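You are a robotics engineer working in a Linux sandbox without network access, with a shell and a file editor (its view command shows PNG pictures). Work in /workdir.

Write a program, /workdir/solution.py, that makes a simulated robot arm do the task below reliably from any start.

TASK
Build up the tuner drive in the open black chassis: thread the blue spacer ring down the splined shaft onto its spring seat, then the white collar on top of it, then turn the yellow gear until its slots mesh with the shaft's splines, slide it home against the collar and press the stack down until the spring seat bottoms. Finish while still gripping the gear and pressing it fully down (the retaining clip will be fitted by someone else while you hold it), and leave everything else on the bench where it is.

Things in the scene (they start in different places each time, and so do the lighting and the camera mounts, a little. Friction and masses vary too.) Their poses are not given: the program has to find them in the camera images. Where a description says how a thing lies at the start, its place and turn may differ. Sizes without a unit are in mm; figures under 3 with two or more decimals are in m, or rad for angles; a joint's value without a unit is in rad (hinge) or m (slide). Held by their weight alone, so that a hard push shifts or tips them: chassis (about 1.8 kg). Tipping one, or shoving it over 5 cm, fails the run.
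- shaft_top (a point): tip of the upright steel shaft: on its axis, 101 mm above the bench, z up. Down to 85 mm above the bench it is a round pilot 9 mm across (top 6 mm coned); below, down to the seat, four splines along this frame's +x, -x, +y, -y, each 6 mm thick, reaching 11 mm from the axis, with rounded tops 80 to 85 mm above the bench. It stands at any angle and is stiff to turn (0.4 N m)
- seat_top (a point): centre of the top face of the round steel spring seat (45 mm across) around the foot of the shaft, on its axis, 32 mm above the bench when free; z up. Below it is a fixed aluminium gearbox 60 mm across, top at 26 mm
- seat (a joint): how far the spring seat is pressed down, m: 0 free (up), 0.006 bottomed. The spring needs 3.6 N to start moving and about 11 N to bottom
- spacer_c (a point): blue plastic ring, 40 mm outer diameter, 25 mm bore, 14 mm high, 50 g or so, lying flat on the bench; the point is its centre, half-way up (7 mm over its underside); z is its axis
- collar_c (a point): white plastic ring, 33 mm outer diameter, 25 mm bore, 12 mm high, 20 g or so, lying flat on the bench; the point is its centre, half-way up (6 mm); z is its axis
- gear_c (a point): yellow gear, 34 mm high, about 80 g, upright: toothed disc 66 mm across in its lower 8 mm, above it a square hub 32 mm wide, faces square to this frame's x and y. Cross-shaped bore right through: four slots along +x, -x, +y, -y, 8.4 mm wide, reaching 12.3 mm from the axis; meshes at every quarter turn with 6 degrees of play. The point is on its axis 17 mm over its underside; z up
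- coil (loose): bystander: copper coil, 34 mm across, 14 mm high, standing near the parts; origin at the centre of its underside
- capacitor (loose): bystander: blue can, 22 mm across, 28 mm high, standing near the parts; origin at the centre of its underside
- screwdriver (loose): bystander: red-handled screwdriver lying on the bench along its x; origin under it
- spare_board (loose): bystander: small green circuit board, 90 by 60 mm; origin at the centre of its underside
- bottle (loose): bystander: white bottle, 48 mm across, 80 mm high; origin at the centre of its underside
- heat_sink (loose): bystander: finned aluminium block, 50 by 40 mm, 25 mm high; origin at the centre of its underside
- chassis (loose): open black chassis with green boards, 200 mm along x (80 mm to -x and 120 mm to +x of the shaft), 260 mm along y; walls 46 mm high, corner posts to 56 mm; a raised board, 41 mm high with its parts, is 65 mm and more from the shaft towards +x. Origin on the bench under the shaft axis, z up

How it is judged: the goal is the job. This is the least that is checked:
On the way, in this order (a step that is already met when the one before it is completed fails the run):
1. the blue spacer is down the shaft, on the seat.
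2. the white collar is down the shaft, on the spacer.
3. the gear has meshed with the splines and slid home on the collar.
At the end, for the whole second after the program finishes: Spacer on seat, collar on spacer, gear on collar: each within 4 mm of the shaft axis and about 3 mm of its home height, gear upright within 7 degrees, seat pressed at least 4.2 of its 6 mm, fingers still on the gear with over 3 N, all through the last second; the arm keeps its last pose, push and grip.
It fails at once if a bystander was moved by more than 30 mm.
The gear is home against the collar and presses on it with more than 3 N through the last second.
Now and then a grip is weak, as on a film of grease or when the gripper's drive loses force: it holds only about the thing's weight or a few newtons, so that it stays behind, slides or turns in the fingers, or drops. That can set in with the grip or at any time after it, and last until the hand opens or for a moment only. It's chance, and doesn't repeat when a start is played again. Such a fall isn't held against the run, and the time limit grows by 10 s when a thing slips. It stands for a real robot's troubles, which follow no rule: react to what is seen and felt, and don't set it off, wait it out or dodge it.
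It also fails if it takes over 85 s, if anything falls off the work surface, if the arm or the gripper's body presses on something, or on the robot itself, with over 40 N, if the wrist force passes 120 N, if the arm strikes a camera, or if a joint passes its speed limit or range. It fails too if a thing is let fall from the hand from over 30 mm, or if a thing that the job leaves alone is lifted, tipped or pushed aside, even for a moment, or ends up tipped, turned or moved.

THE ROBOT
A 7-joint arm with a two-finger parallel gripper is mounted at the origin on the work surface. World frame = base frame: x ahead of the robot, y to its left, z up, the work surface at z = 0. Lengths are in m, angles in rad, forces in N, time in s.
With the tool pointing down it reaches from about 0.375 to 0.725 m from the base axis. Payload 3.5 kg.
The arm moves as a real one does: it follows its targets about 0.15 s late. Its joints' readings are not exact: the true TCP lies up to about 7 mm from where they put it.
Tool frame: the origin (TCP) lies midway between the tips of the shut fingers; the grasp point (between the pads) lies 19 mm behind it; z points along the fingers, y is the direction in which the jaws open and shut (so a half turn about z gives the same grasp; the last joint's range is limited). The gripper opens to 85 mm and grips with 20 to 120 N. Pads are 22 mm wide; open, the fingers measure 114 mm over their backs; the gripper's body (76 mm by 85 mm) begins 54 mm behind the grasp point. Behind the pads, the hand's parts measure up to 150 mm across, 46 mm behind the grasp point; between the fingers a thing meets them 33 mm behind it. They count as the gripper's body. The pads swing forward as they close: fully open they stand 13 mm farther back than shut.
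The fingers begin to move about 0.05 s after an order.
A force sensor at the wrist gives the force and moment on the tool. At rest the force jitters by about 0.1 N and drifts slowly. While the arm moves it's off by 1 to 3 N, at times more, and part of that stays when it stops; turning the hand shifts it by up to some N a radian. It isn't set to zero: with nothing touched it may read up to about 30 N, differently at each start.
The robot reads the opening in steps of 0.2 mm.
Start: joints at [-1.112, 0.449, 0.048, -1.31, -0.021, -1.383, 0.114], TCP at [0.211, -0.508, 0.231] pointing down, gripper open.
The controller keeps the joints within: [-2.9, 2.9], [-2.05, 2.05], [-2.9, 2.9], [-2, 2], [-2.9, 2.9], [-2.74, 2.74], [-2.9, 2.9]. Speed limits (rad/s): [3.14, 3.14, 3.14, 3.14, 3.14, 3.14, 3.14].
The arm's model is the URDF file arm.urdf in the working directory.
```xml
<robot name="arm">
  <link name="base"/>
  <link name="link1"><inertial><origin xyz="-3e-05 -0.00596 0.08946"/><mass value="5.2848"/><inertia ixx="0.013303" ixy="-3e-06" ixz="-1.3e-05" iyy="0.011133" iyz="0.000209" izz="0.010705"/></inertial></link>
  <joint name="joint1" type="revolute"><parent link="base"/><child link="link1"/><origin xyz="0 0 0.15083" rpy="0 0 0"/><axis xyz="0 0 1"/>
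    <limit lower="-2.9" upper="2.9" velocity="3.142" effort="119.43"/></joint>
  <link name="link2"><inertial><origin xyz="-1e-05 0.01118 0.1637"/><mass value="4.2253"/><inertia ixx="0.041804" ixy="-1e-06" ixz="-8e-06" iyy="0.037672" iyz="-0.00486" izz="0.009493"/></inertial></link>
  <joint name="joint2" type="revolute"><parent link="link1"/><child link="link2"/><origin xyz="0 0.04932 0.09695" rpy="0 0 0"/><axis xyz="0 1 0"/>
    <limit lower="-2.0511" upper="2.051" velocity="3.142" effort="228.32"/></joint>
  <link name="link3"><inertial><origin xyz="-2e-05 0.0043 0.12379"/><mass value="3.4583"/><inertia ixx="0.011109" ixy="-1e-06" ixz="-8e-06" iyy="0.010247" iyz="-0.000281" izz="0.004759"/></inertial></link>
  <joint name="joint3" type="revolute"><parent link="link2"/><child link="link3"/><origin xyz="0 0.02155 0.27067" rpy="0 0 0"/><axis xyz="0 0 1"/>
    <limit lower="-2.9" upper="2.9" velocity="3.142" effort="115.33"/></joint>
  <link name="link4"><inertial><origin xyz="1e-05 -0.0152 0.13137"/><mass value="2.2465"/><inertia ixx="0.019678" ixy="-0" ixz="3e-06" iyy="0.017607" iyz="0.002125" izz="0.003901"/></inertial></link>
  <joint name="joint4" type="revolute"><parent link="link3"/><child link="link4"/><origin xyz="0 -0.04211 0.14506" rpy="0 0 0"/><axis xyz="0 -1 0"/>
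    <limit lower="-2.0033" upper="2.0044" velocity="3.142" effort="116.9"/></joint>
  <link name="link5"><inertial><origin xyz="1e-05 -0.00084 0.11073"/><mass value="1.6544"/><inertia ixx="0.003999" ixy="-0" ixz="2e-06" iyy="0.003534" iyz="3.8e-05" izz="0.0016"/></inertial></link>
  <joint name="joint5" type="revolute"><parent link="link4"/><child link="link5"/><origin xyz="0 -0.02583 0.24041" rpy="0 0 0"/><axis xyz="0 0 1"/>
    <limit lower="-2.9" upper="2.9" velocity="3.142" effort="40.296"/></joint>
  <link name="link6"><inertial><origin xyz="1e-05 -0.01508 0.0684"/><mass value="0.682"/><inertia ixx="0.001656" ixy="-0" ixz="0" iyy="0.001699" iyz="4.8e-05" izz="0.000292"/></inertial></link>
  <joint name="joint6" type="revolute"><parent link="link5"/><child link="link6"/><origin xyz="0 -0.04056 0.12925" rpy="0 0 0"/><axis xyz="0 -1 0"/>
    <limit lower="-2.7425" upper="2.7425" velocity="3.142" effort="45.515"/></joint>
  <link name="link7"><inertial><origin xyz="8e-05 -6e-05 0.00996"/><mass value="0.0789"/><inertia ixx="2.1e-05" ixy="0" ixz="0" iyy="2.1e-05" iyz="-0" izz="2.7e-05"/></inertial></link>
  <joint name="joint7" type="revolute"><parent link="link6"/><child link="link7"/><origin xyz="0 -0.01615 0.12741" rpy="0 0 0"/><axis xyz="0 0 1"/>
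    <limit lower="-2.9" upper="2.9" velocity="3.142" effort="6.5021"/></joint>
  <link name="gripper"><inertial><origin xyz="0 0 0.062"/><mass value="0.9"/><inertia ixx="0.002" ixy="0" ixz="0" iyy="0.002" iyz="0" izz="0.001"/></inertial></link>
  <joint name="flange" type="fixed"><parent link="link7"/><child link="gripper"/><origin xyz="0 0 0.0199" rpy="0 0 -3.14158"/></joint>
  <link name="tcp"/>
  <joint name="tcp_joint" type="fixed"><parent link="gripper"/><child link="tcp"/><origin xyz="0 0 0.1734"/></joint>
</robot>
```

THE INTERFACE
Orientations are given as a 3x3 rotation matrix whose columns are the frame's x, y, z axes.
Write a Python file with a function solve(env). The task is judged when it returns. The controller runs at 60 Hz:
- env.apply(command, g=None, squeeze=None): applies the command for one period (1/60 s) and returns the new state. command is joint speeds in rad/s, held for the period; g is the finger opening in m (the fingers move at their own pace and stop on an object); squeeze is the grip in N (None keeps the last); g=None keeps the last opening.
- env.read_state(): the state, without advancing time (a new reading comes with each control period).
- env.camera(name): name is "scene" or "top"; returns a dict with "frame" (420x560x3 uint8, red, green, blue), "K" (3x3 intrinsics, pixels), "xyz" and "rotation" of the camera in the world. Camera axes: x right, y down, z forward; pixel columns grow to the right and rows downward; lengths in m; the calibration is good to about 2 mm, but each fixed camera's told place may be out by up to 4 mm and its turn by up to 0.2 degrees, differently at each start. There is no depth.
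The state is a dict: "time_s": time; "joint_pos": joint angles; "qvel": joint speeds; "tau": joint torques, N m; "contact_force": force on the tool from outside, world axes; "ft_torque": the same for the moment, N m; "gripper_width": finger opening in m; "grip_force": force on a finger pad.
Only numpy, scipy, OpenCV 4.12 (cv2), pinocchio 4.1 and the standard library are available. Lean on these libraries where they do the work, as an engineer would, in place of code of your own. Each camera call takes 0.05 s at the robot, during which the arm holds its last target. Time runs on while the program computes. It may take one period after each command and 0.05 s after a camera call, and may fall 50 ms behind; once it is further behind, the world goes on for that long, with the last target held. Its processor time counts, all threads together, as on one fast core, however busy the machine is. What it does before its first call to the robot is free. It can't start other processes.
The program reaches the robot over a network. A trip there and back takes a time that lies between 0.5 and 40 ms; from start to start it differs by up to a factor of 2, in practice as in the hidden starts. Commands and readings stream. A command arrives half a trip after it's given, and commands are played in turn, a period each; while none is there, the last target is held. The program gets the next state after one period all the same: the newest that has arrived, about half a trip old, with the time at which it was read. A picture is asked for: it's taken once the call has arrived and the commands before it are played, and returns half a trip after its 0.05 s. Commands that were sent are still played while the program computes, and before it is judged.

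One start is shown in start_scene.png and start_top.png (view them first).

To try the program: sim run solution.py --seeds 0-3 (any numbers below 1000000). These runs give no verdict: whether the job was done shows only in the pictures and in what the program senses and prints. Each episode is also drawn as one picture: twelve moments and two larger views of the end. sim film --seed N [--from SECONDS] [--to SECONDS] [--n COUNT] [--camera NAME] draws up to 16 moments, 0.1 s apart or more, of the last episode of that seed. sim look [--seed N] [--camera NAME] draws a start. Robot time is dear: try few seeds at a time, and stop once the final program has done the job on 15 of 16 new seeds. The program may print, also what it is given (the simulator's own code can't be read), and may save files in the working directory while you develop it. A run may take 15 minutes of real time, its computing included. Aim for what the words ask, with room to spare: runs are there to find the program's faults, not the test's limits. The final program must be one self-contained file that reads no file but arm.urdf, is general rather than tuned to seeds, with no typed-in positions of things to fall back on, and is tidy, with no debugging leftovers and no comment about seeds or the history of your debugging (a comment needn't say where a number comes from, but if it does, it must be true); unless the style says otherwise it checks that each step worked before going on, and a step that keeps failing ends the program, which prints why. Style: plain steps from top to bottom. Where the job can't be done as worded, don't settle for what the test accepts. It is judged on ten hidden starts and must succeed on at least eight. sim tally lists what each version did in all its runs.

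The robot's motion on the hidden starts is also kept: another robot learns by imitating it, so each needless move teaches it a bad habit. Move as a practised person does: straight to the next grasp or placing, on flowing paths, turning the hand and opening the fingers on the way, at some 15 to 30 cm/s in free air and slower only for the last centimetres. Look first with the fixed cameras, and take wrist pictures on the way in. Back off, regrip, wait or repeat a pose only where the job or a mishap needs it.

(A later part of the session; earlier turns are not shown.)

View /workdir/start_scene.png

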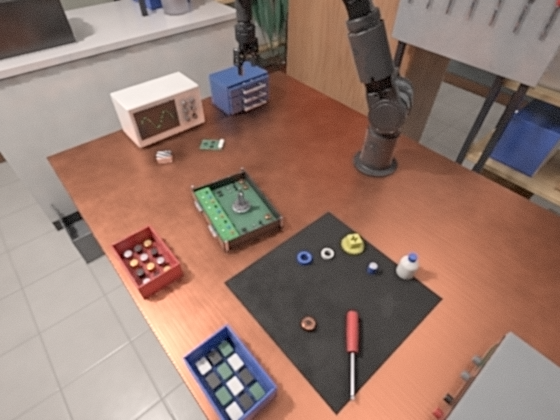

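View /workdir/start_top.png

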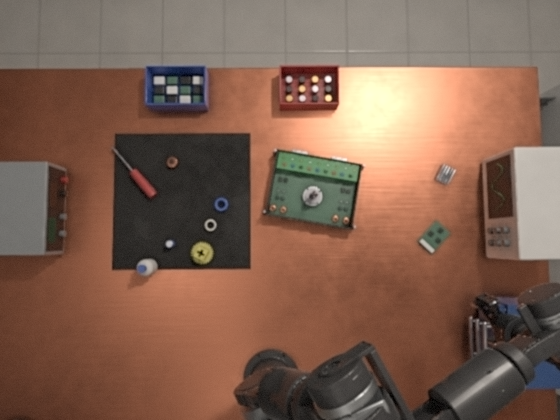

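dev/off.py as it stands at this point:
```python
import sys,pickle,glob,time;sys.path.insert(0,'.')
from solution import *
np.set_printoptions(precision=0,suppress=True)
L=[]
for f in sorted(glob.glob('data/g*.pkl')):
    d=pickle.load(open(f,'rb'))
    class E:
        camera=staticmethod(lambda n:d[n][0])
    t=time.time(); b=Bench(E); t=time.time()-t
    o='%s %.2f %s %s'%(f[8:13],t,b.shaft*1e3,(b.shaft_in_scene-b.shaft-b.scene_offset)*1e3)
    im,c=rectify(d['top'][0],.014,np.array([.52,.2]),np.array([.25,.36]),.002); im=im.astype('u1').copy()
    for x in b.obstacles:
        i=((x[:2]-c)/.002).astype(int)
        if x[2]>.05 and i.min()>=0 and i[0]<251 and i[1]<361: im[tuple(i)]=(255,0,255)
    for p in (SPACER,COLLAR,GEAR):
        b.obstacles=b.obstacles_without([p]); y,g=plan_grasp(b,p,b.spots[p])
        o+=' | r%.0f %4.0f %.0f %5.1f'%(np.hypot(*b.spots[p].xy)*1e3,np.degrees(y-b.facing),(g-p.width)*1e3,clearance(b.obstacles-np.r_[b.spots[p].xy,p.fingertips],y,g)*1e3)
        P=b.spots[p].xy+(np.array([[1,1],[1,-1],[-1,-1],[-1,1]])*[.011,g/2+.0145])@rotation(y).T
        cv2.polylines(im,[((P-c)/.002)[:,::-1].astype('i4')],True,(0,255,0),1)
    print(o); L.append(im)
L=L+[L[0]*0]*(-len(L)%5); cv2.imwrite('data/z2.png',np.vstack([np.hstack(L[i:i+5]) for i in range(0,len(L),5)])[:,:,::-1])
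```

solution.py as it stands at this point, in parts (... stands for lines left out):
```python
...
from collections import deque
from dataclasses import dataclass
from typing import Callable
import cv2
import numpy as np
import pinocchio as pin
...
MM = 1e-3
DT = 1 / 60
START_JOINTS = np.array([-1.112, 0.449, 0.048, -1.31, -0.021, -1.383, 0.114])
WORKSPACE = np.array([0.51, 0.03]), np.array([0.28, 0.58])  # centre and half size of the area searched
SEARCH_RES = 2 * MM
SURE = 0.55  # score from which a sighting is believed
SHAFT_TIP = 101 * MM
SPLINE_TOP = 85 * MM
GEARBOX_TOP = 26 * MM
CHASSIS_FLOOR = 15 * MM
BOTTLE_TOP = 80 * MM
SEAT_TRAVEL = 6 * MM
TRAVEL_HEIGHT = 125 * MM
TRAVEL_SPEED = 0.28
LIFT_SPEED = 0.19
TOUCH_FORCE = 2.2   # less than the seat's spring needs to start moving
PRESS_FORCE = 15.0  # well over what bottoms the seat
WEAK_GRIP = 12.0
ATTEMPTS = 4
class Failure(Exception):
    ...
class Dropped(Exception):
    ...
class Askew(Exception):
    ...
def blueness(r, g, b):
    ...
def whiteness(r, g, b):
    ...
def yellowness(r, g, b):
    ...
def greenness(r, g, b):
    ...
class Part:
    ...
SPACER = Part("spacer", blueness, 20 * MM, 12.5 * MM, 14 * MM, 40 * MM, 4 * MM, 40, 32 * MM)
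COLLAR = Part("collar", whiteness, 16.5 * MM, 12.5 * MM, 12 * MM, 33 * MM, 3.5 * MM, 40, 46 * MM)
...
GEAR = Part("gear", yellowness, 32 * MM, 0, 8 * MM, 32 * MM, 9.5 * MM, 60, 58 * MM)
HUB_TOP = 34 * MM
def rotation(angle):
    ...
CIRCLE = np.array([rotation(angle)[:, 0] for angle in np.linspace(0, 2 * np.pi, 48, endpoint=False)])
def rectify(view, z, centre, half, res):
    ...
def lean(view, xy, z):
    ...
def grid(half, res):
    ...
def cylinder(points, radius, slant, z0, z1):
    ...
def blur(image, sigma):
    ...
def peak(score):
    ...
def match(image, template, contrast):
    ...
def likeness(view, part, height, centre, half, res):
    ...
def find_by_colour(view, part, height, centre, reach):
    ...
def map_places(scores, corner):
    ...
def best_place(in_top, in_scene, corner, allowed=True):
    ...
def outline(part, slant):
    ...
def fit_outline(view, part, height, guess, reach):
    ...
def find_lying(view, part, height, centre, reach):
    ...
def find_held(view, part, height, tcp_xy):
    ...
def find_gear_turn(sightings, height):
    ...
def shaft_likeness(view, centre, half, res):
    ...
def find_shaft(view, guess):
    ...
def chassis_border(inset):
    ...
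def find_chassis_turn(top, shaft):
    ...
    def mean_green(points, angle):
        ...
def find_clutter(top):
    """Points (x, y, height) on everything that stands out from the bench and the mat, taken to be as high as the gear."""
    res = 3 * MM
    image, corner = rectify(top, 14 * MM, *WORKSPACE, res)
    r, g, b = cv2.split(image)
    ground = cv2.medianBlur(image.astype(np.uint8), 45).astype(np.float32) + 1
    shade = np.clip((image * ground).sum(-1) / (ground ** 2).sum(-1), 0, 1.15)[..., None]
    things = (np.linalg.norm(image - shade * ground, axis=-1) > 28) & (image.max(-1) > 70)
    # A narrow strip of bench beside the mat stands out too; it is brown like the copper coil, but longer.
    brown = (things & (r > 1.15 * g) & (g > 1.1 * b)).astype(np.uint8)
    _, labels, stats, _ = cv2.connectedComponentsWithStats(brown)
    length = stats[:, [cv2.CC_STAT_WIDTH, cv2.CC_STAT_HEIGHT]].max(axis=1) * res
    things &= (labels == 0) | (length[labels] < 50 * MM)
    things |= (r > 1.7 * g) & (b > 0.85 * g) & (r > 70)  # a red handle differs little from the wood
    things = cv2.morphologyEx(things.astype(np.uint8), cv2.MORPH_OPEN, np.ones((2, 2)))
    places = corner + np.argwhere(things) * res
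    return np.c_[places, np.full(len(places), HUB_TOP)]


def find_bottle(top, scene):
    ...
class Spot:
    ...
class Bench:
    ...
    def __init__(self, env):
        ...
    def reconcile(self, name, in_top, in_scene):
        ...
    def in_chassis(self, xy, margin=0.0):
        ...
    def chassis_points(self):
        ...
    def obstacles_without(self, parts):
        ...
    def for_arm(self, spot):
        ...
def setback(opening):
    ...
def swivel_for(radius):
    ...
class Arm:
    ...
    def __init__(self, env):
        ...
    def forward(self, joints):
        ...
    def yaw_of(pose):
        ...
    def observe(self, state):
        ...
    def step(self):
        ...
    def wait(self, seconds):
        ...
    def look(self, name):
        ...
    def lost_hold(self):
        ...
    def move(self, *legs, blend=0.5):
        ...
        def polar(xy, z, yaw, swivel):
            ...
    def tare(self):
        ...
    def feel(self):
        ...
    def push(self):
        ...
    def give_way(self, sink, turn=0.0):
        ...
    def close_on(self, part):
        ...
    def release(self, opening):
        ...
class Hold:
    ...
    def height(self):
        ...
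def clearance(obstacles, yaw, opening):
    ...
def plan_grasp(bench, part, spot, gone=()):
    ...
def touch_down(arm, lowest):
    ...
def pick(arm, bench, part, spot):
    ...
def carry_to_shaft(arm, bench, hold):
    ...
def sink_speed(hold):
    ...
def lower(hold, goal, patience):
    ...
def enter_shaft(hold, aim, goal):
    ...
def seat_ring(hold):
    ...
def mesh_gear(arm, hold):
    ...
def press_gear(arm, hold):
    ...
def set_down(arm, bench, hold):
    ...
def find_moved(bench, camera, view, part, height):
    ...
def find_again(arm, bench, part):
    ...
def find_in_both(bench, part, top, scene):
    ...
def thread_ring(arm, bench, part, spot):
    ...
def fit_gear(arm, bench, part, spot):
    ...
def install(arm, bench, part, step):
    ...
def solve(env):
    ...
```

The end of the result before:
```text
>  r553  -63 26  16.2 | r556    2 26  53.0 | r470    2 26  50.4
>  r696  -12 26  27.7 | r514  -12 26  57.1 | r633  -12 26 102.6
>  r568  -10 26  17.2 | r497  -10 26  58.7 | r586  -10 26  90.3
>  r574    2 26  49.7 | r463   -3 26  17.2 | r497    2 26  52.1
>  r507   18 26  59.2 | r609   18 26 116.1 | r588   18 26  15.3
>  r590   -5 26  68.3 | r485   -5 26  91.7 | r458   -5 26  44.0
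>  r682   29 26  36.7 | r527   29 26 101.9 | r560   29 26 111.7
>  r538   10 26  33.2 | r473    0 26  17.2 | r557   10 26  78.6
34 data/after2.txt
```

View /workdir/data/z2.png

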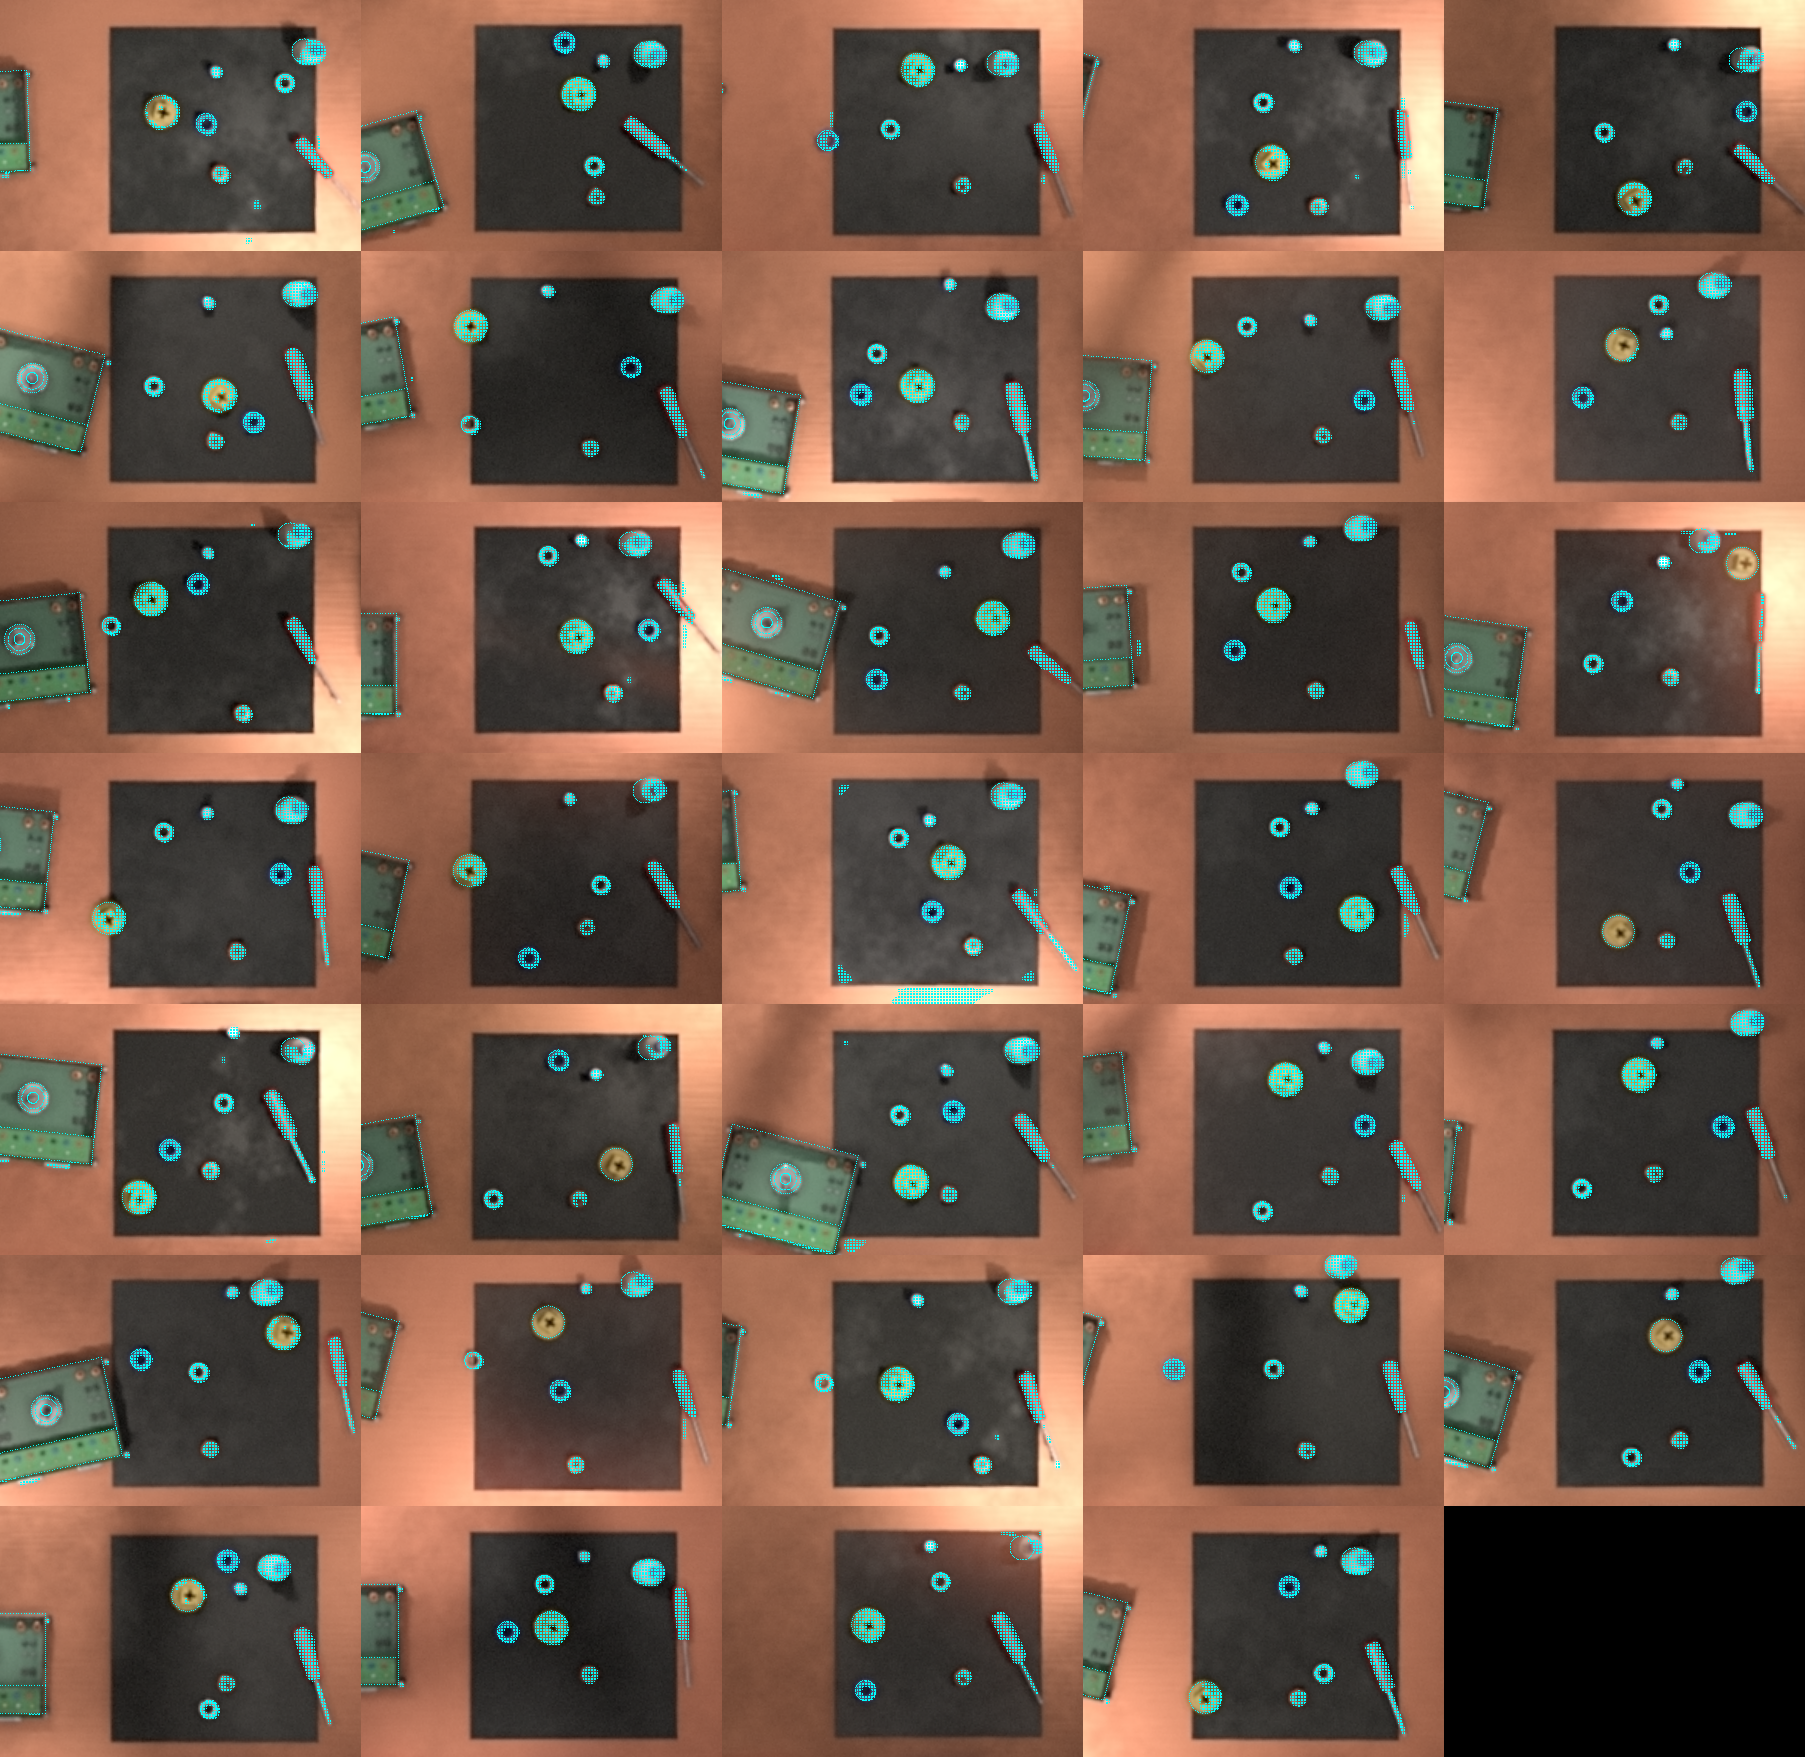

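```bash
cd /workdir; cp solution.py dev/v11.py; python - <<'E'
s=open('solution.py').read()
a='''    length = stats[:, [cv2.CC_STAT_WIDTH, cv2.CC_STAT_HEIGHT]].max(axis=1) * res
    things &= (labels == 0) | (length[labels] < 50 * MM)
'''
assert a in s
s=s.replace(a,'''    breadth, length = np.sort(stats[:, [cv2.CC_STAT_WIDTH, cv2.CC_STAT_HEIGHT]], axis=1).T * res
    strip = (length > 50 * MM) | ((breadth < 10 * MM) & (length > 2 * breadth))
    things &= (labels == 0) | ~strip[labels]
''').replace("it is brown like the copper coil, but longer.","it is brown like the copper coil, but drawn out.")
open('solution.py','w').write(s)
import sys,pickle,glob,numpy as np;sys.path[:0]=['.','dev']
import solution,v11
n=0
for f in sorted(glob.glob('data/g*.pkl')):
    T=pickle.load(open(f,'rb'))['top'][0]
    gone={tuple(p) for p in (v11.find_clutter(T)[:,:2]*1e3).round()}-{tuple(p) for p in (solution.find_clutter(T)[:,:2]*1e3).round()}
    mid=[p for p in gone if 345<p[0]<725 and 80<p[1]<450]; n+=len(gone)
    if mid: print(f,len(mid),np.mean(mid,0))
print(n)
E
python dev/off.py > data/after3.txt; diff <(cut -d'|' -f2- data/after2.txt) <(cut -d'|' -f2- data/after3.txt) | grep '>'; wc -l < data/after3.txt; sim run solution.py --seeds 114,200-204 | grep -v -e drawn -e printed: | sed 's/peaks (.*limit)//'
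```

```text
data/g3_2516.pkl 4 [630.  223.5]
data/g9_11103.pkl 7 [573. 273.]
data/g9_40966.pkl 4 [421.5 375. ]
data/g9_68036.pkl 3 [450. 252.]
658
>  r553    2 26  75.9 | r556    2 26  53.0 | r470    2 26  50.4
>  r507   18 26  59.2 | r609   18 26 116.1 | r588   18 26  29.0
34
seed 114: ran (34.73 s, 0.11 s of it while the program computed)
  : {'wrist_N': 28.06, 'joint_speed': 0.35}
    The spacer is down at 31.1 mm.
    The collar is down at 45.5 mm.
    The gear is home at 51.8 mm; the stack gave 6.2 mm and is held down with 27 N, gripping with 65 N.
seed 200: ran (41.79 s, 0.11 s of it while the program computed)
  : {'wrist_N': 23.39, 'joint_speed': 0.18}
    The spacer is down at 31.1 mm.
    The collar is down at 46.1 mm.
    The gear is home at 51.5 mm; the stack gave 6.2 mm and is held down with 23 N, gripping with 65 N.
seed 201: ran (39.83 s, 0.12 s of it while the program computed)
  : {'wrist_N': 21.19, 'joint_speed': 0.23}
    The spacer is down at 31.5 mm.
    The collar is down at 46.3 mm.
    The gear is home at 51.5 mm; the stack gave 6.3 mm and is held down with 20 N, gripping with 65 N.
seed 202: ran (44.65 s, 0.12 s of it while the program computed)
  : {'wrist_N': 27.93, 'joint_speed': 0.35}
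    The spacer is down at 31.6 mm.
    The collar is down at 45.0 mm.
    The gear is home at 51.5 mm; the stack gave 6.3 mm and is held down with 26 N, gripping with 66 N.
seed 203: ran (37.02 s, 0.11 s of it while the program computed)
  : {'wrist_N': 27.2, 'joint_speed': 0.39}
    The spacer is down at 30.9 mm.
    The collar is down at 45.3 mm.
    The gear is home at 52.0 mm; the stack gave 6.2 mm and is held down with 26 N, gripping with 63 N.
seed 204: ran (36.53 s, 0.1 s of it while the program computed)
  : {'wrist_N': 33.08, 'joint_speed': 0.2}
    The spacer is down at 31.1 mm.
    The collar is down at 44.9 mm.
    The gear is home at 49.3 mm; the stack gave 6.9 mm and is held down with 26 N, gripping with 73 N.
6 run
```

```bash
cd /workdir && sim run solution.py --seeds 205-210 | grep -v -e drawn -e printed: | sed 's/peaks (.*limit)//'
```

```text
seed 205: ran (36.57 s, 0.12 s of it while the program computed)
  : {'wrist_N': 26.58, 'joint_speed': 0.2}
    The spacer is down at 31.6 mm.
    The collar is down at 45.4 mm.
    The gear is home at 52.1 mm; the stack gave 6.2 mm and is held down with 26 N, gripping with 64 N.
seed 206: ran (37.61 s, 0.12 s of it while the program computed)
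  : {'wrist_N': 27.65, 'joint_speed': 0.38}
    The spacer is down at 31.0 mm.
    The collar is down at 45.4 mm.
    The gear is home at 51.8 mm; the stack gave 6.4 mm and is held down with 27 N, gripping with 65 N.
seed 207: ran (37.91 s, 0.12 s of it while the program computed)
  : {'wrist_N': 27.6, 'joint_speed': 0.19}
    The spacer is down at 31.3 mm.
    The collar is down at 44.9 mm.
    The gear is home at 51.4 mm; the stack gave 6.2 mm and is held down with 27 N, gripping with 65 N.
seed 208: ran (36.02 s, 0.12 s of it while the program computed)
  : {'wrist_N': 17.62, 'joint_speed': 0.3}
    The spacer is down at 30.5 mm.
    The collar is down at 45.5 mm.
    The gear is home at 51.6 mm; the stack gave 6.2 mm and is held down with 18 N, gripping with 64 N.
seed 209: ran (40.2 s, 0.1 s of it while the program computed)
  : {'wrist_N': 25.91, 'joint_speed': 0.31}
    The spacer is down at 31.1 mm.
    The collar slipped out of the hand.
    The collar is down at 45.1 mm.
    The gear is home at 51.8 mm; the stack gave 6.3 mm and is held down with 25 N, gripping with 62 N.
seed 210: ran (36.59 s, 0.1 s of it while the program computed)
  : {'wrist_N': 27.98, 'joint_speed': 0.28}
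    The spacer is down at 30.8 mm.
    The collar is down at 45.1 mm.
    The gear is home at 51.1 mm; the stack gave 6.3 mm and is held down with 27 N, gripping with 66 N.
6 run
```

```bash
cd /workdir && sim run solution.py --seeds 211-215 | grep -v -e printed: | sed 's/peaks (.*limit)//'; sim tally | tail -25; ls -t pics | head -20
```

```text
seed 211: ran (40.48 s, 0.12 s of it while the program computed)
  : {'wrist_N': 27.54, 'joint_speed': 0.41}
    The spacer is down at 30.8 mm.
    The collar is down at 45.5 mm.
    The gear is home at 51.6 mm; the stack gave 6.2 mm and is held down with 29 N, gripping with 66 N.
seed 212: ran (40.71 s, 0.12 s of it while the program computed)
  : {'wrist_N': 27.92, 'joint_speed': 0.2}
    The spacer is down at 30.3 mm.
    The collar is down at 45.2 mm.
    The gear is home at 51.6 mm; the stack gave 6.1 mm and is held down with 27 N, gripping with 65 N.
seed 213: ran (36.18 s, 0.12 s of it while the program computed)
  : {'wrist_N': 16.82, 'joint_speed': 0.48}
    The spacer is down at 30.8 mm.
    The collar is down at 45.6 mm.
    The gear is home at 51.7 mm; the stack gave 6.1 mm and is held down with 18 N, gripping with 60 N.
seed 214: ran (42.39 s, 0.12 s of it while the program computed)
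  : {'wrist_N': 28.0, 'joint_speed': 0.3}
    The spacer is down at 30.1 mm.
    The collar is down at 45.0 mm.
    The gear is home at 48.7 mm; the stack gave 6.5 mm and is held down with 27 N, gripping with 29 N.
seed 215: ran (39.42 s, 0.11 s of it while the program computed)
  : {'wrist_N': 25.11, 'joint_speed': 0.18}
    The spacer is down at 30.9 mm.
    The collar is down at 46.1 mm.
    The gear is home at 51.7 mm; the stack gave 6.3 mm and is held down with 25 N, gripping with 65 N.
seed 211 drawn, picture: /workdir/pics/film_92_211.png
seed 212 drawn, picture: /workdir/pics/film_92_212.png
seed 213 drawn, picture: /workdir/pics/film_92_213.png
seed 214 drawn, picture: /workdir/pics/film_92_214.png
seed 215 drawn, picture: /workdir/pics/film_92_215.png
5 run
version 1, dev/grab.py: 6 runs, on seeds 0-5; peak wrist force 0 N, highest fall 0 mm, largest shift of a thing to be left alone 0 mm
version 2, dev/run.py: 1 runs, on seeds 3; peak wrist force 26 N, highest fall 15 mm, largest shift of a thing to be left alone 0 mm
version 3, dev/run.py: 3 runs, on seeds 0-2; peak wrist force 29 N, highest fall 1 mm, largest shift of a thing to be left alone 0 mm
version 4, dev/run.py: 4 runs, on seeds 0-3; peak wrist force 29 N, highest fall 1 mm, largest shift of a thing to be left alone 0 mm
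version 5, dev/run.py: 5 runs, on seeds 4-8; peak wrist force 28 N, highest fall 1 mm, largest shift of a thing to be left alone 0 mm
version 6, dev/grab.py: 25 runs, on seeds 9-32,114; peak wrist force 0 N, highest fall 0 mm, largest shift of a thing to be left alone 0 mm
version 7, dev/run.py: 6 runs, on seeds 1,8,11,13-14,31; peak wrist force 28 N, highest fall 1 mm, largest shift of a thing to be left alone 0 mm
version 8, dev/run.py: 4 runs, on seeds 0,2-3,7; peak wrist force 27 N, highest fall 94 mm, largest shift of a thing to be left alone 0 mm
version 9, dev/run.py: 4 runs, on seeds 1,5-7; peak wrist force 28 N, highest fall 72 mm, largest shift of a thing to be left alone 0 mm
version 10, solution.py: 16 runs, on seeds 100-115; peak wrist force 36 N, highest fall 2 mm, largest shift of a thing to be left alone 0 mm
version 11, dev/run.py: 1 runs, on seeds 103; peak wrist force 27 N, highest fall 1 mm, largest shift of a thing to be left alone 0 mm
version 12, solution.py as it stands: 17 runs, on seeds 114,200-215; peak wrist force 33 N, highest fall 1 mm, largest shift of a thing to be left alone 0 mm
film_92_215.png
film_92_214.png
film_92_213.png
film_92_212.png
film_92_211.png
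film_87_210.png
film_87_209.png
film_87_208.png
film_87_207.png
film_87_206.png
film_87_205.png
film_81_204.png
film_81_203.png
film_81_202.png
film_81_201.png
film_81_200.png
film_81_114.png
film_74_103.png
film_73_115.png
film_73_114.png
```

```bash
cd /workdir && python3 -c "
import cv2,glob,numpy as np
fs=[glob.glob(f'pics/film_*_{s}.png')[0] for s in range(200,216)]
print(cv2.imread(fs[0]).shape)
"; grep -n "def press" -A75 solution.py
```

View /workdir/pics/film_92_214.png

```text
(1125, 1200, 3)
748:def press_gear(arm, hold):
749-    """Slide the gear home and press until the seat has bottomed and force and grip hold steady."""
750-    if not lower(hold, GEAR.home + 10 * MM, patience=2.5):
751-        raise Askew
752-    bottomed = GEAR.home - SEAT_TRAVEL
753-    unloaded, steady, regrips = hold.height, 0.0, 0
754-    for _ in range(round(8 / DT)):
755-        push = arm.push
756-        if push < TOUCH_FORCE:
757-            unloaded = hold.height
758-        sink = np.interp(push, [TOUCH_FORCE, 5, 9, PRESS_FORCE, PRESS_FORCE + 1, 30, 35], [1, 1, 0.4, 0.2, 0, 0, -0.3])
759-        arm.give_way(sink * (sink_speed(hold) if push < TOUCH_FORCE else 10 * MM))
760-        steady = steady + DT if push > PRESS_FORCE else 0.0
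761-        if hold.height < bottomed - 8 * MM - hold.slid:
762-            raise Failure("the gear goes down too far: a ring is missing from the stack")
763-        if arm.grip < WEAK_GRIP + push / 2:  # the pads' reading includes what bears on the fingertips
764-            if regrips == ATTEMPTS:
765-                raise Failure("the grip on the gear stays weak")
766-            arm.release(GEAR.width + 10 * MM)
767-            arm.close_on(GEAR)
768-            steady, regrips = 0.0, regrips + 1
769-        if steady > 0.5:
770-            # Only the seat's spring gives way by some millimetres and then stops; a jam does not.
771-            if unloaded - hold.height < 0.5 * SEAT_TRAVEL or hold.height > bottomed + 9 * MM:
772-                raise Askew
773-            print(f"The gear is home at {hold.height / MM:.1f} mm; the stack gave {(unloaded - hold.height) / MM:.1f} mm "
774-                  f"and is held down with {push:.0f} N, gripping with {arm.grip:.0f} N.")
775-            return
776-    raise Failure("the pressing force does not settle")
777-
778-
779-# ---------------------------------------------------------------- mishaps
780-
781-def set_down(arm, bench, hold):
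782-    """Put a badly held part back where it was found, so that it can be picked up afresh."""
783-    spot = bench.spots[hold.part]
784-    yaw, opening = plan_grasp(bench, hold.part, spot)
785-    xy = bench.for_arm(spot)
786-    while hold.height < SHAFT_TIP:
787-        if arm.push < -12:
788-            raise Failure(f"the {hold.part.name} is stuck on the shaft")
789-        arm.give_way(-40 * MM)
790-    arm.move((arm.target[:2], hold.offset + TRAVEL_HEIGHT + 15 * MM, LIFT_SPEED),
791-             (xy, hold.offset + TRAVEL_HEIGHT, TRAVEL_SPEED, yaw), (xy, hold.offset + 28 * MM, LIFT_SPEED))
792-    arm.wait(0.2)
793-    arm.tare()
794-    while hold.height > 2 * MM and arm.push < TOUCH_FORCE:
795-        arm.give_way(18 * MM)
796-    arm.target[2] = arm.tcp[2]
797-    arm.release(opening)
798-
799-
800-def find_moved(bench, camera, view, part, height):
801-    """Place and score of a part anywhere in one view, discounting look-alikes that were there at the start."""
802-    scores, corner = likeness(view, part, height, *WORKSPACE, SEARCH_RES)
803-    before = cv2.dilate(likeness(bench.first_views[camera], part, height, *WORKSPACE, SEARCH_RES)[0], np.ones((5, 5)))
804-    before[np.linalg.norm(map_places(before, corner) - bench.spots[part].xy, axis=-1) < part.radius + 30 * MM] = 0
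805-    index, score = peak(scores - np.where(before > 0.4, 0.6 * before, 0))
806-    return find_lying(view, part, height, corner + index * SEARCH_RES, 4 * MM)[0], score
807-
808-
809-def find_again(arm, bench, part):
810-    """Find a part that has left the hand, once it has come to rest."""
811-    arm.release(max(arm.width, part.width + 14 * MM))
812-    arm.move((arm.target[:2], max(arm.target[2], TRAVEL_HEIGHT + 10 * MM), LIFT_SPEED))
813-
814-    # On the open bench the scene camera sees it from under the hand.
815-    last = np.full(2, np.inf)
816-    for _ in range(6):
817-        scene = arm.look("scene")
818-        seen, score = find_moved(bench, "scene", scene, part, 0)
819-        if score < SURE or np.linalg.norm(seen - last) < 2.5 * MM:
820-            break
821-        last = seen
822-        arm.wait(0.1)
823-    xy = seen - bench.scene_offset
```

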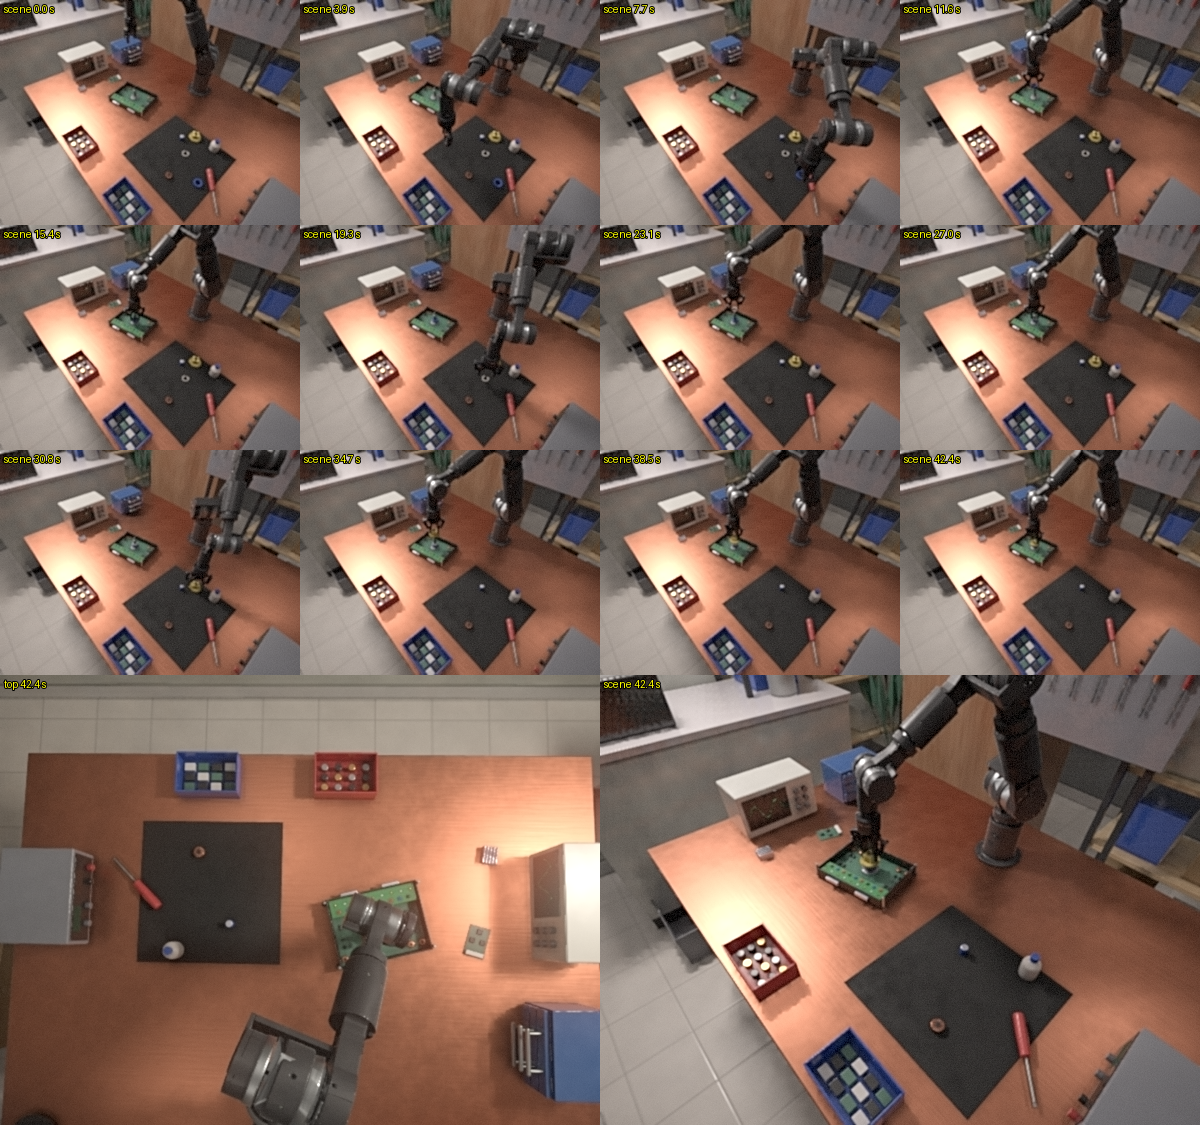

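```bash
cd /workdir && python3 -c "
import cv2,glob,numpy as np
T=[]
for s in range(200,216):
    im=cv2.imread(glob.glob(f'pics/film_*_{s}.png')[0])[675:,600:]
    h=cv2.cvtColor(im,cv2.COLOR_BGR2HSV)
    g=((h[...,0]>45)&(h[...,0]<85)&(h[...,1]>70)&(h[...,2]>50)).astype(np.uint8)
    g[:110]=0
    g=cv2.morphologyEx(g,cv2.MORPH_CLOSE,np.ones((21,21),np.uint8))
    n,l,st,c=cv2.connectedComponentsWithStats(g)
    x,y=c[1+st[1:,4].argmax()].astype(int)
    t=cv2.resize(cv2.getRectSubPix(im,(100,100),(float(x),float(y-12))),(300,300),interpolation=cv2.INTER_CUBIC)
    cv2.putText(t,str(s),(5,20),0,0.7,(0,255,255),2);T.append(t)
cv2.imwrite('data/ends.png',np.vstack([np.hstack(T[i:i+4]) for i in range(0,16,4)]))
"; grep -n "^WEAK_GRIP\|^PRESS_FORCE" solution.py; grep -n -i "seed\|debug\|open(\|imwrite\|^import\|^from" solution.py
```

View /workdir/data/ends.png

```text
36:PRESS_FORCE = 15.0  # well over what bottoms the seat
37:WEAK_GRIP = 12.0
8:from collections import deque
9:from dataclasses import dataclass
10:from typing import Callable
12:import cv2
13:import numpy as np
14:import pinocchio as pin
Traceback (most recent call last):
  File "<string>", line 11, in <module>
    x,y=c[1+st[1:,4].argmax()].astype(int)
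            ~~~~~~~~~~~~~~~^^
ValueError: attempt to get argmax of an empty sequence
```

```text
The path /workdir/data/ends.png does not exist. Please provide a valid path.
```

```bash
cd /workdir && python3 -c "
import cv2,glob,numpy as np
T=[]
for s in range(200,216):
    im=cv2.imread(glob.glob(f'pics/film_*_{s}.png')[0])[675:,600:]
    h=cv2.cvtColor(im,cv2.COLOR_BGR2HSV)
    g=((h[...,0]>35)&(h[...,0]<90)&(h[...,1]>40)&(h[...,2]>30)).astype(np.uint8)
    g[:110]=0
    g=cv2.morphologyEx(g,cv2.MORPH_CLOSE,np.ones((21,21),np.uint8))
    n,l,st,c=cv2.connectedComponentsWithStats(g)
    x,y=c[1+st[1:,4].argmax()].astype(int) if n>1 else (300,225)
    t=cv2.resize(cv2.getRectSubPix(im,(110,110),(float(x),float(y-12))),(300,300),interpolation=cv2.INTER_CUBIC)
    cv2.putText(t,str(s),(5,20),0,0.7,(0,255,255),2);T.append(t)
cv2.imwrite('data/ends.png',np.vstack([np.hstack(T[i:i+4]) for i in range(0,16,4)]))
"
```

View /workdir/data/ends.png

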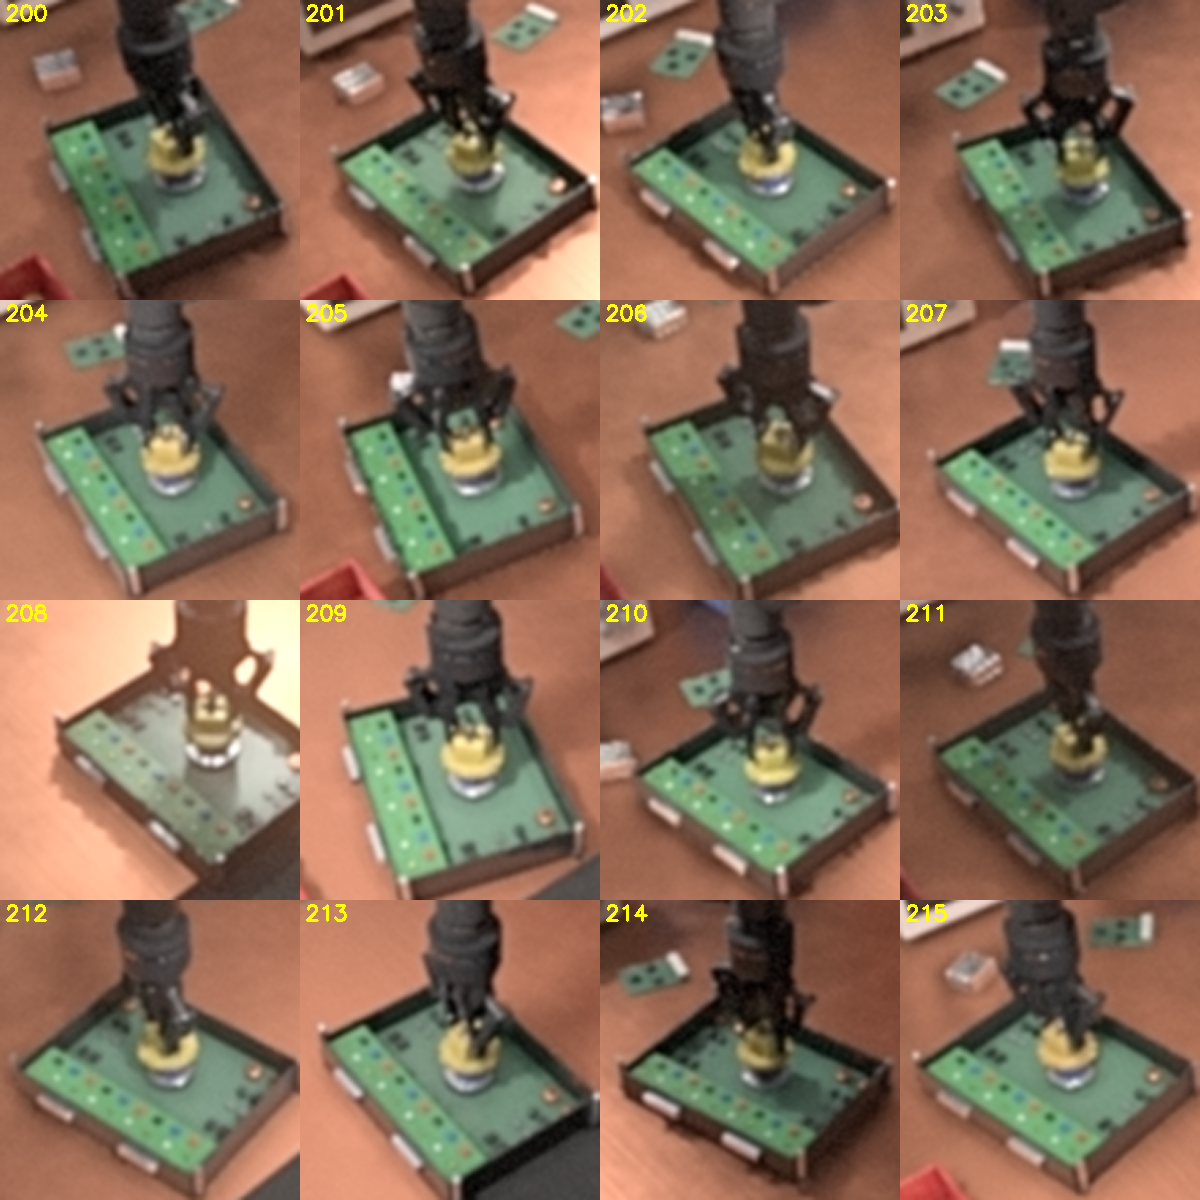

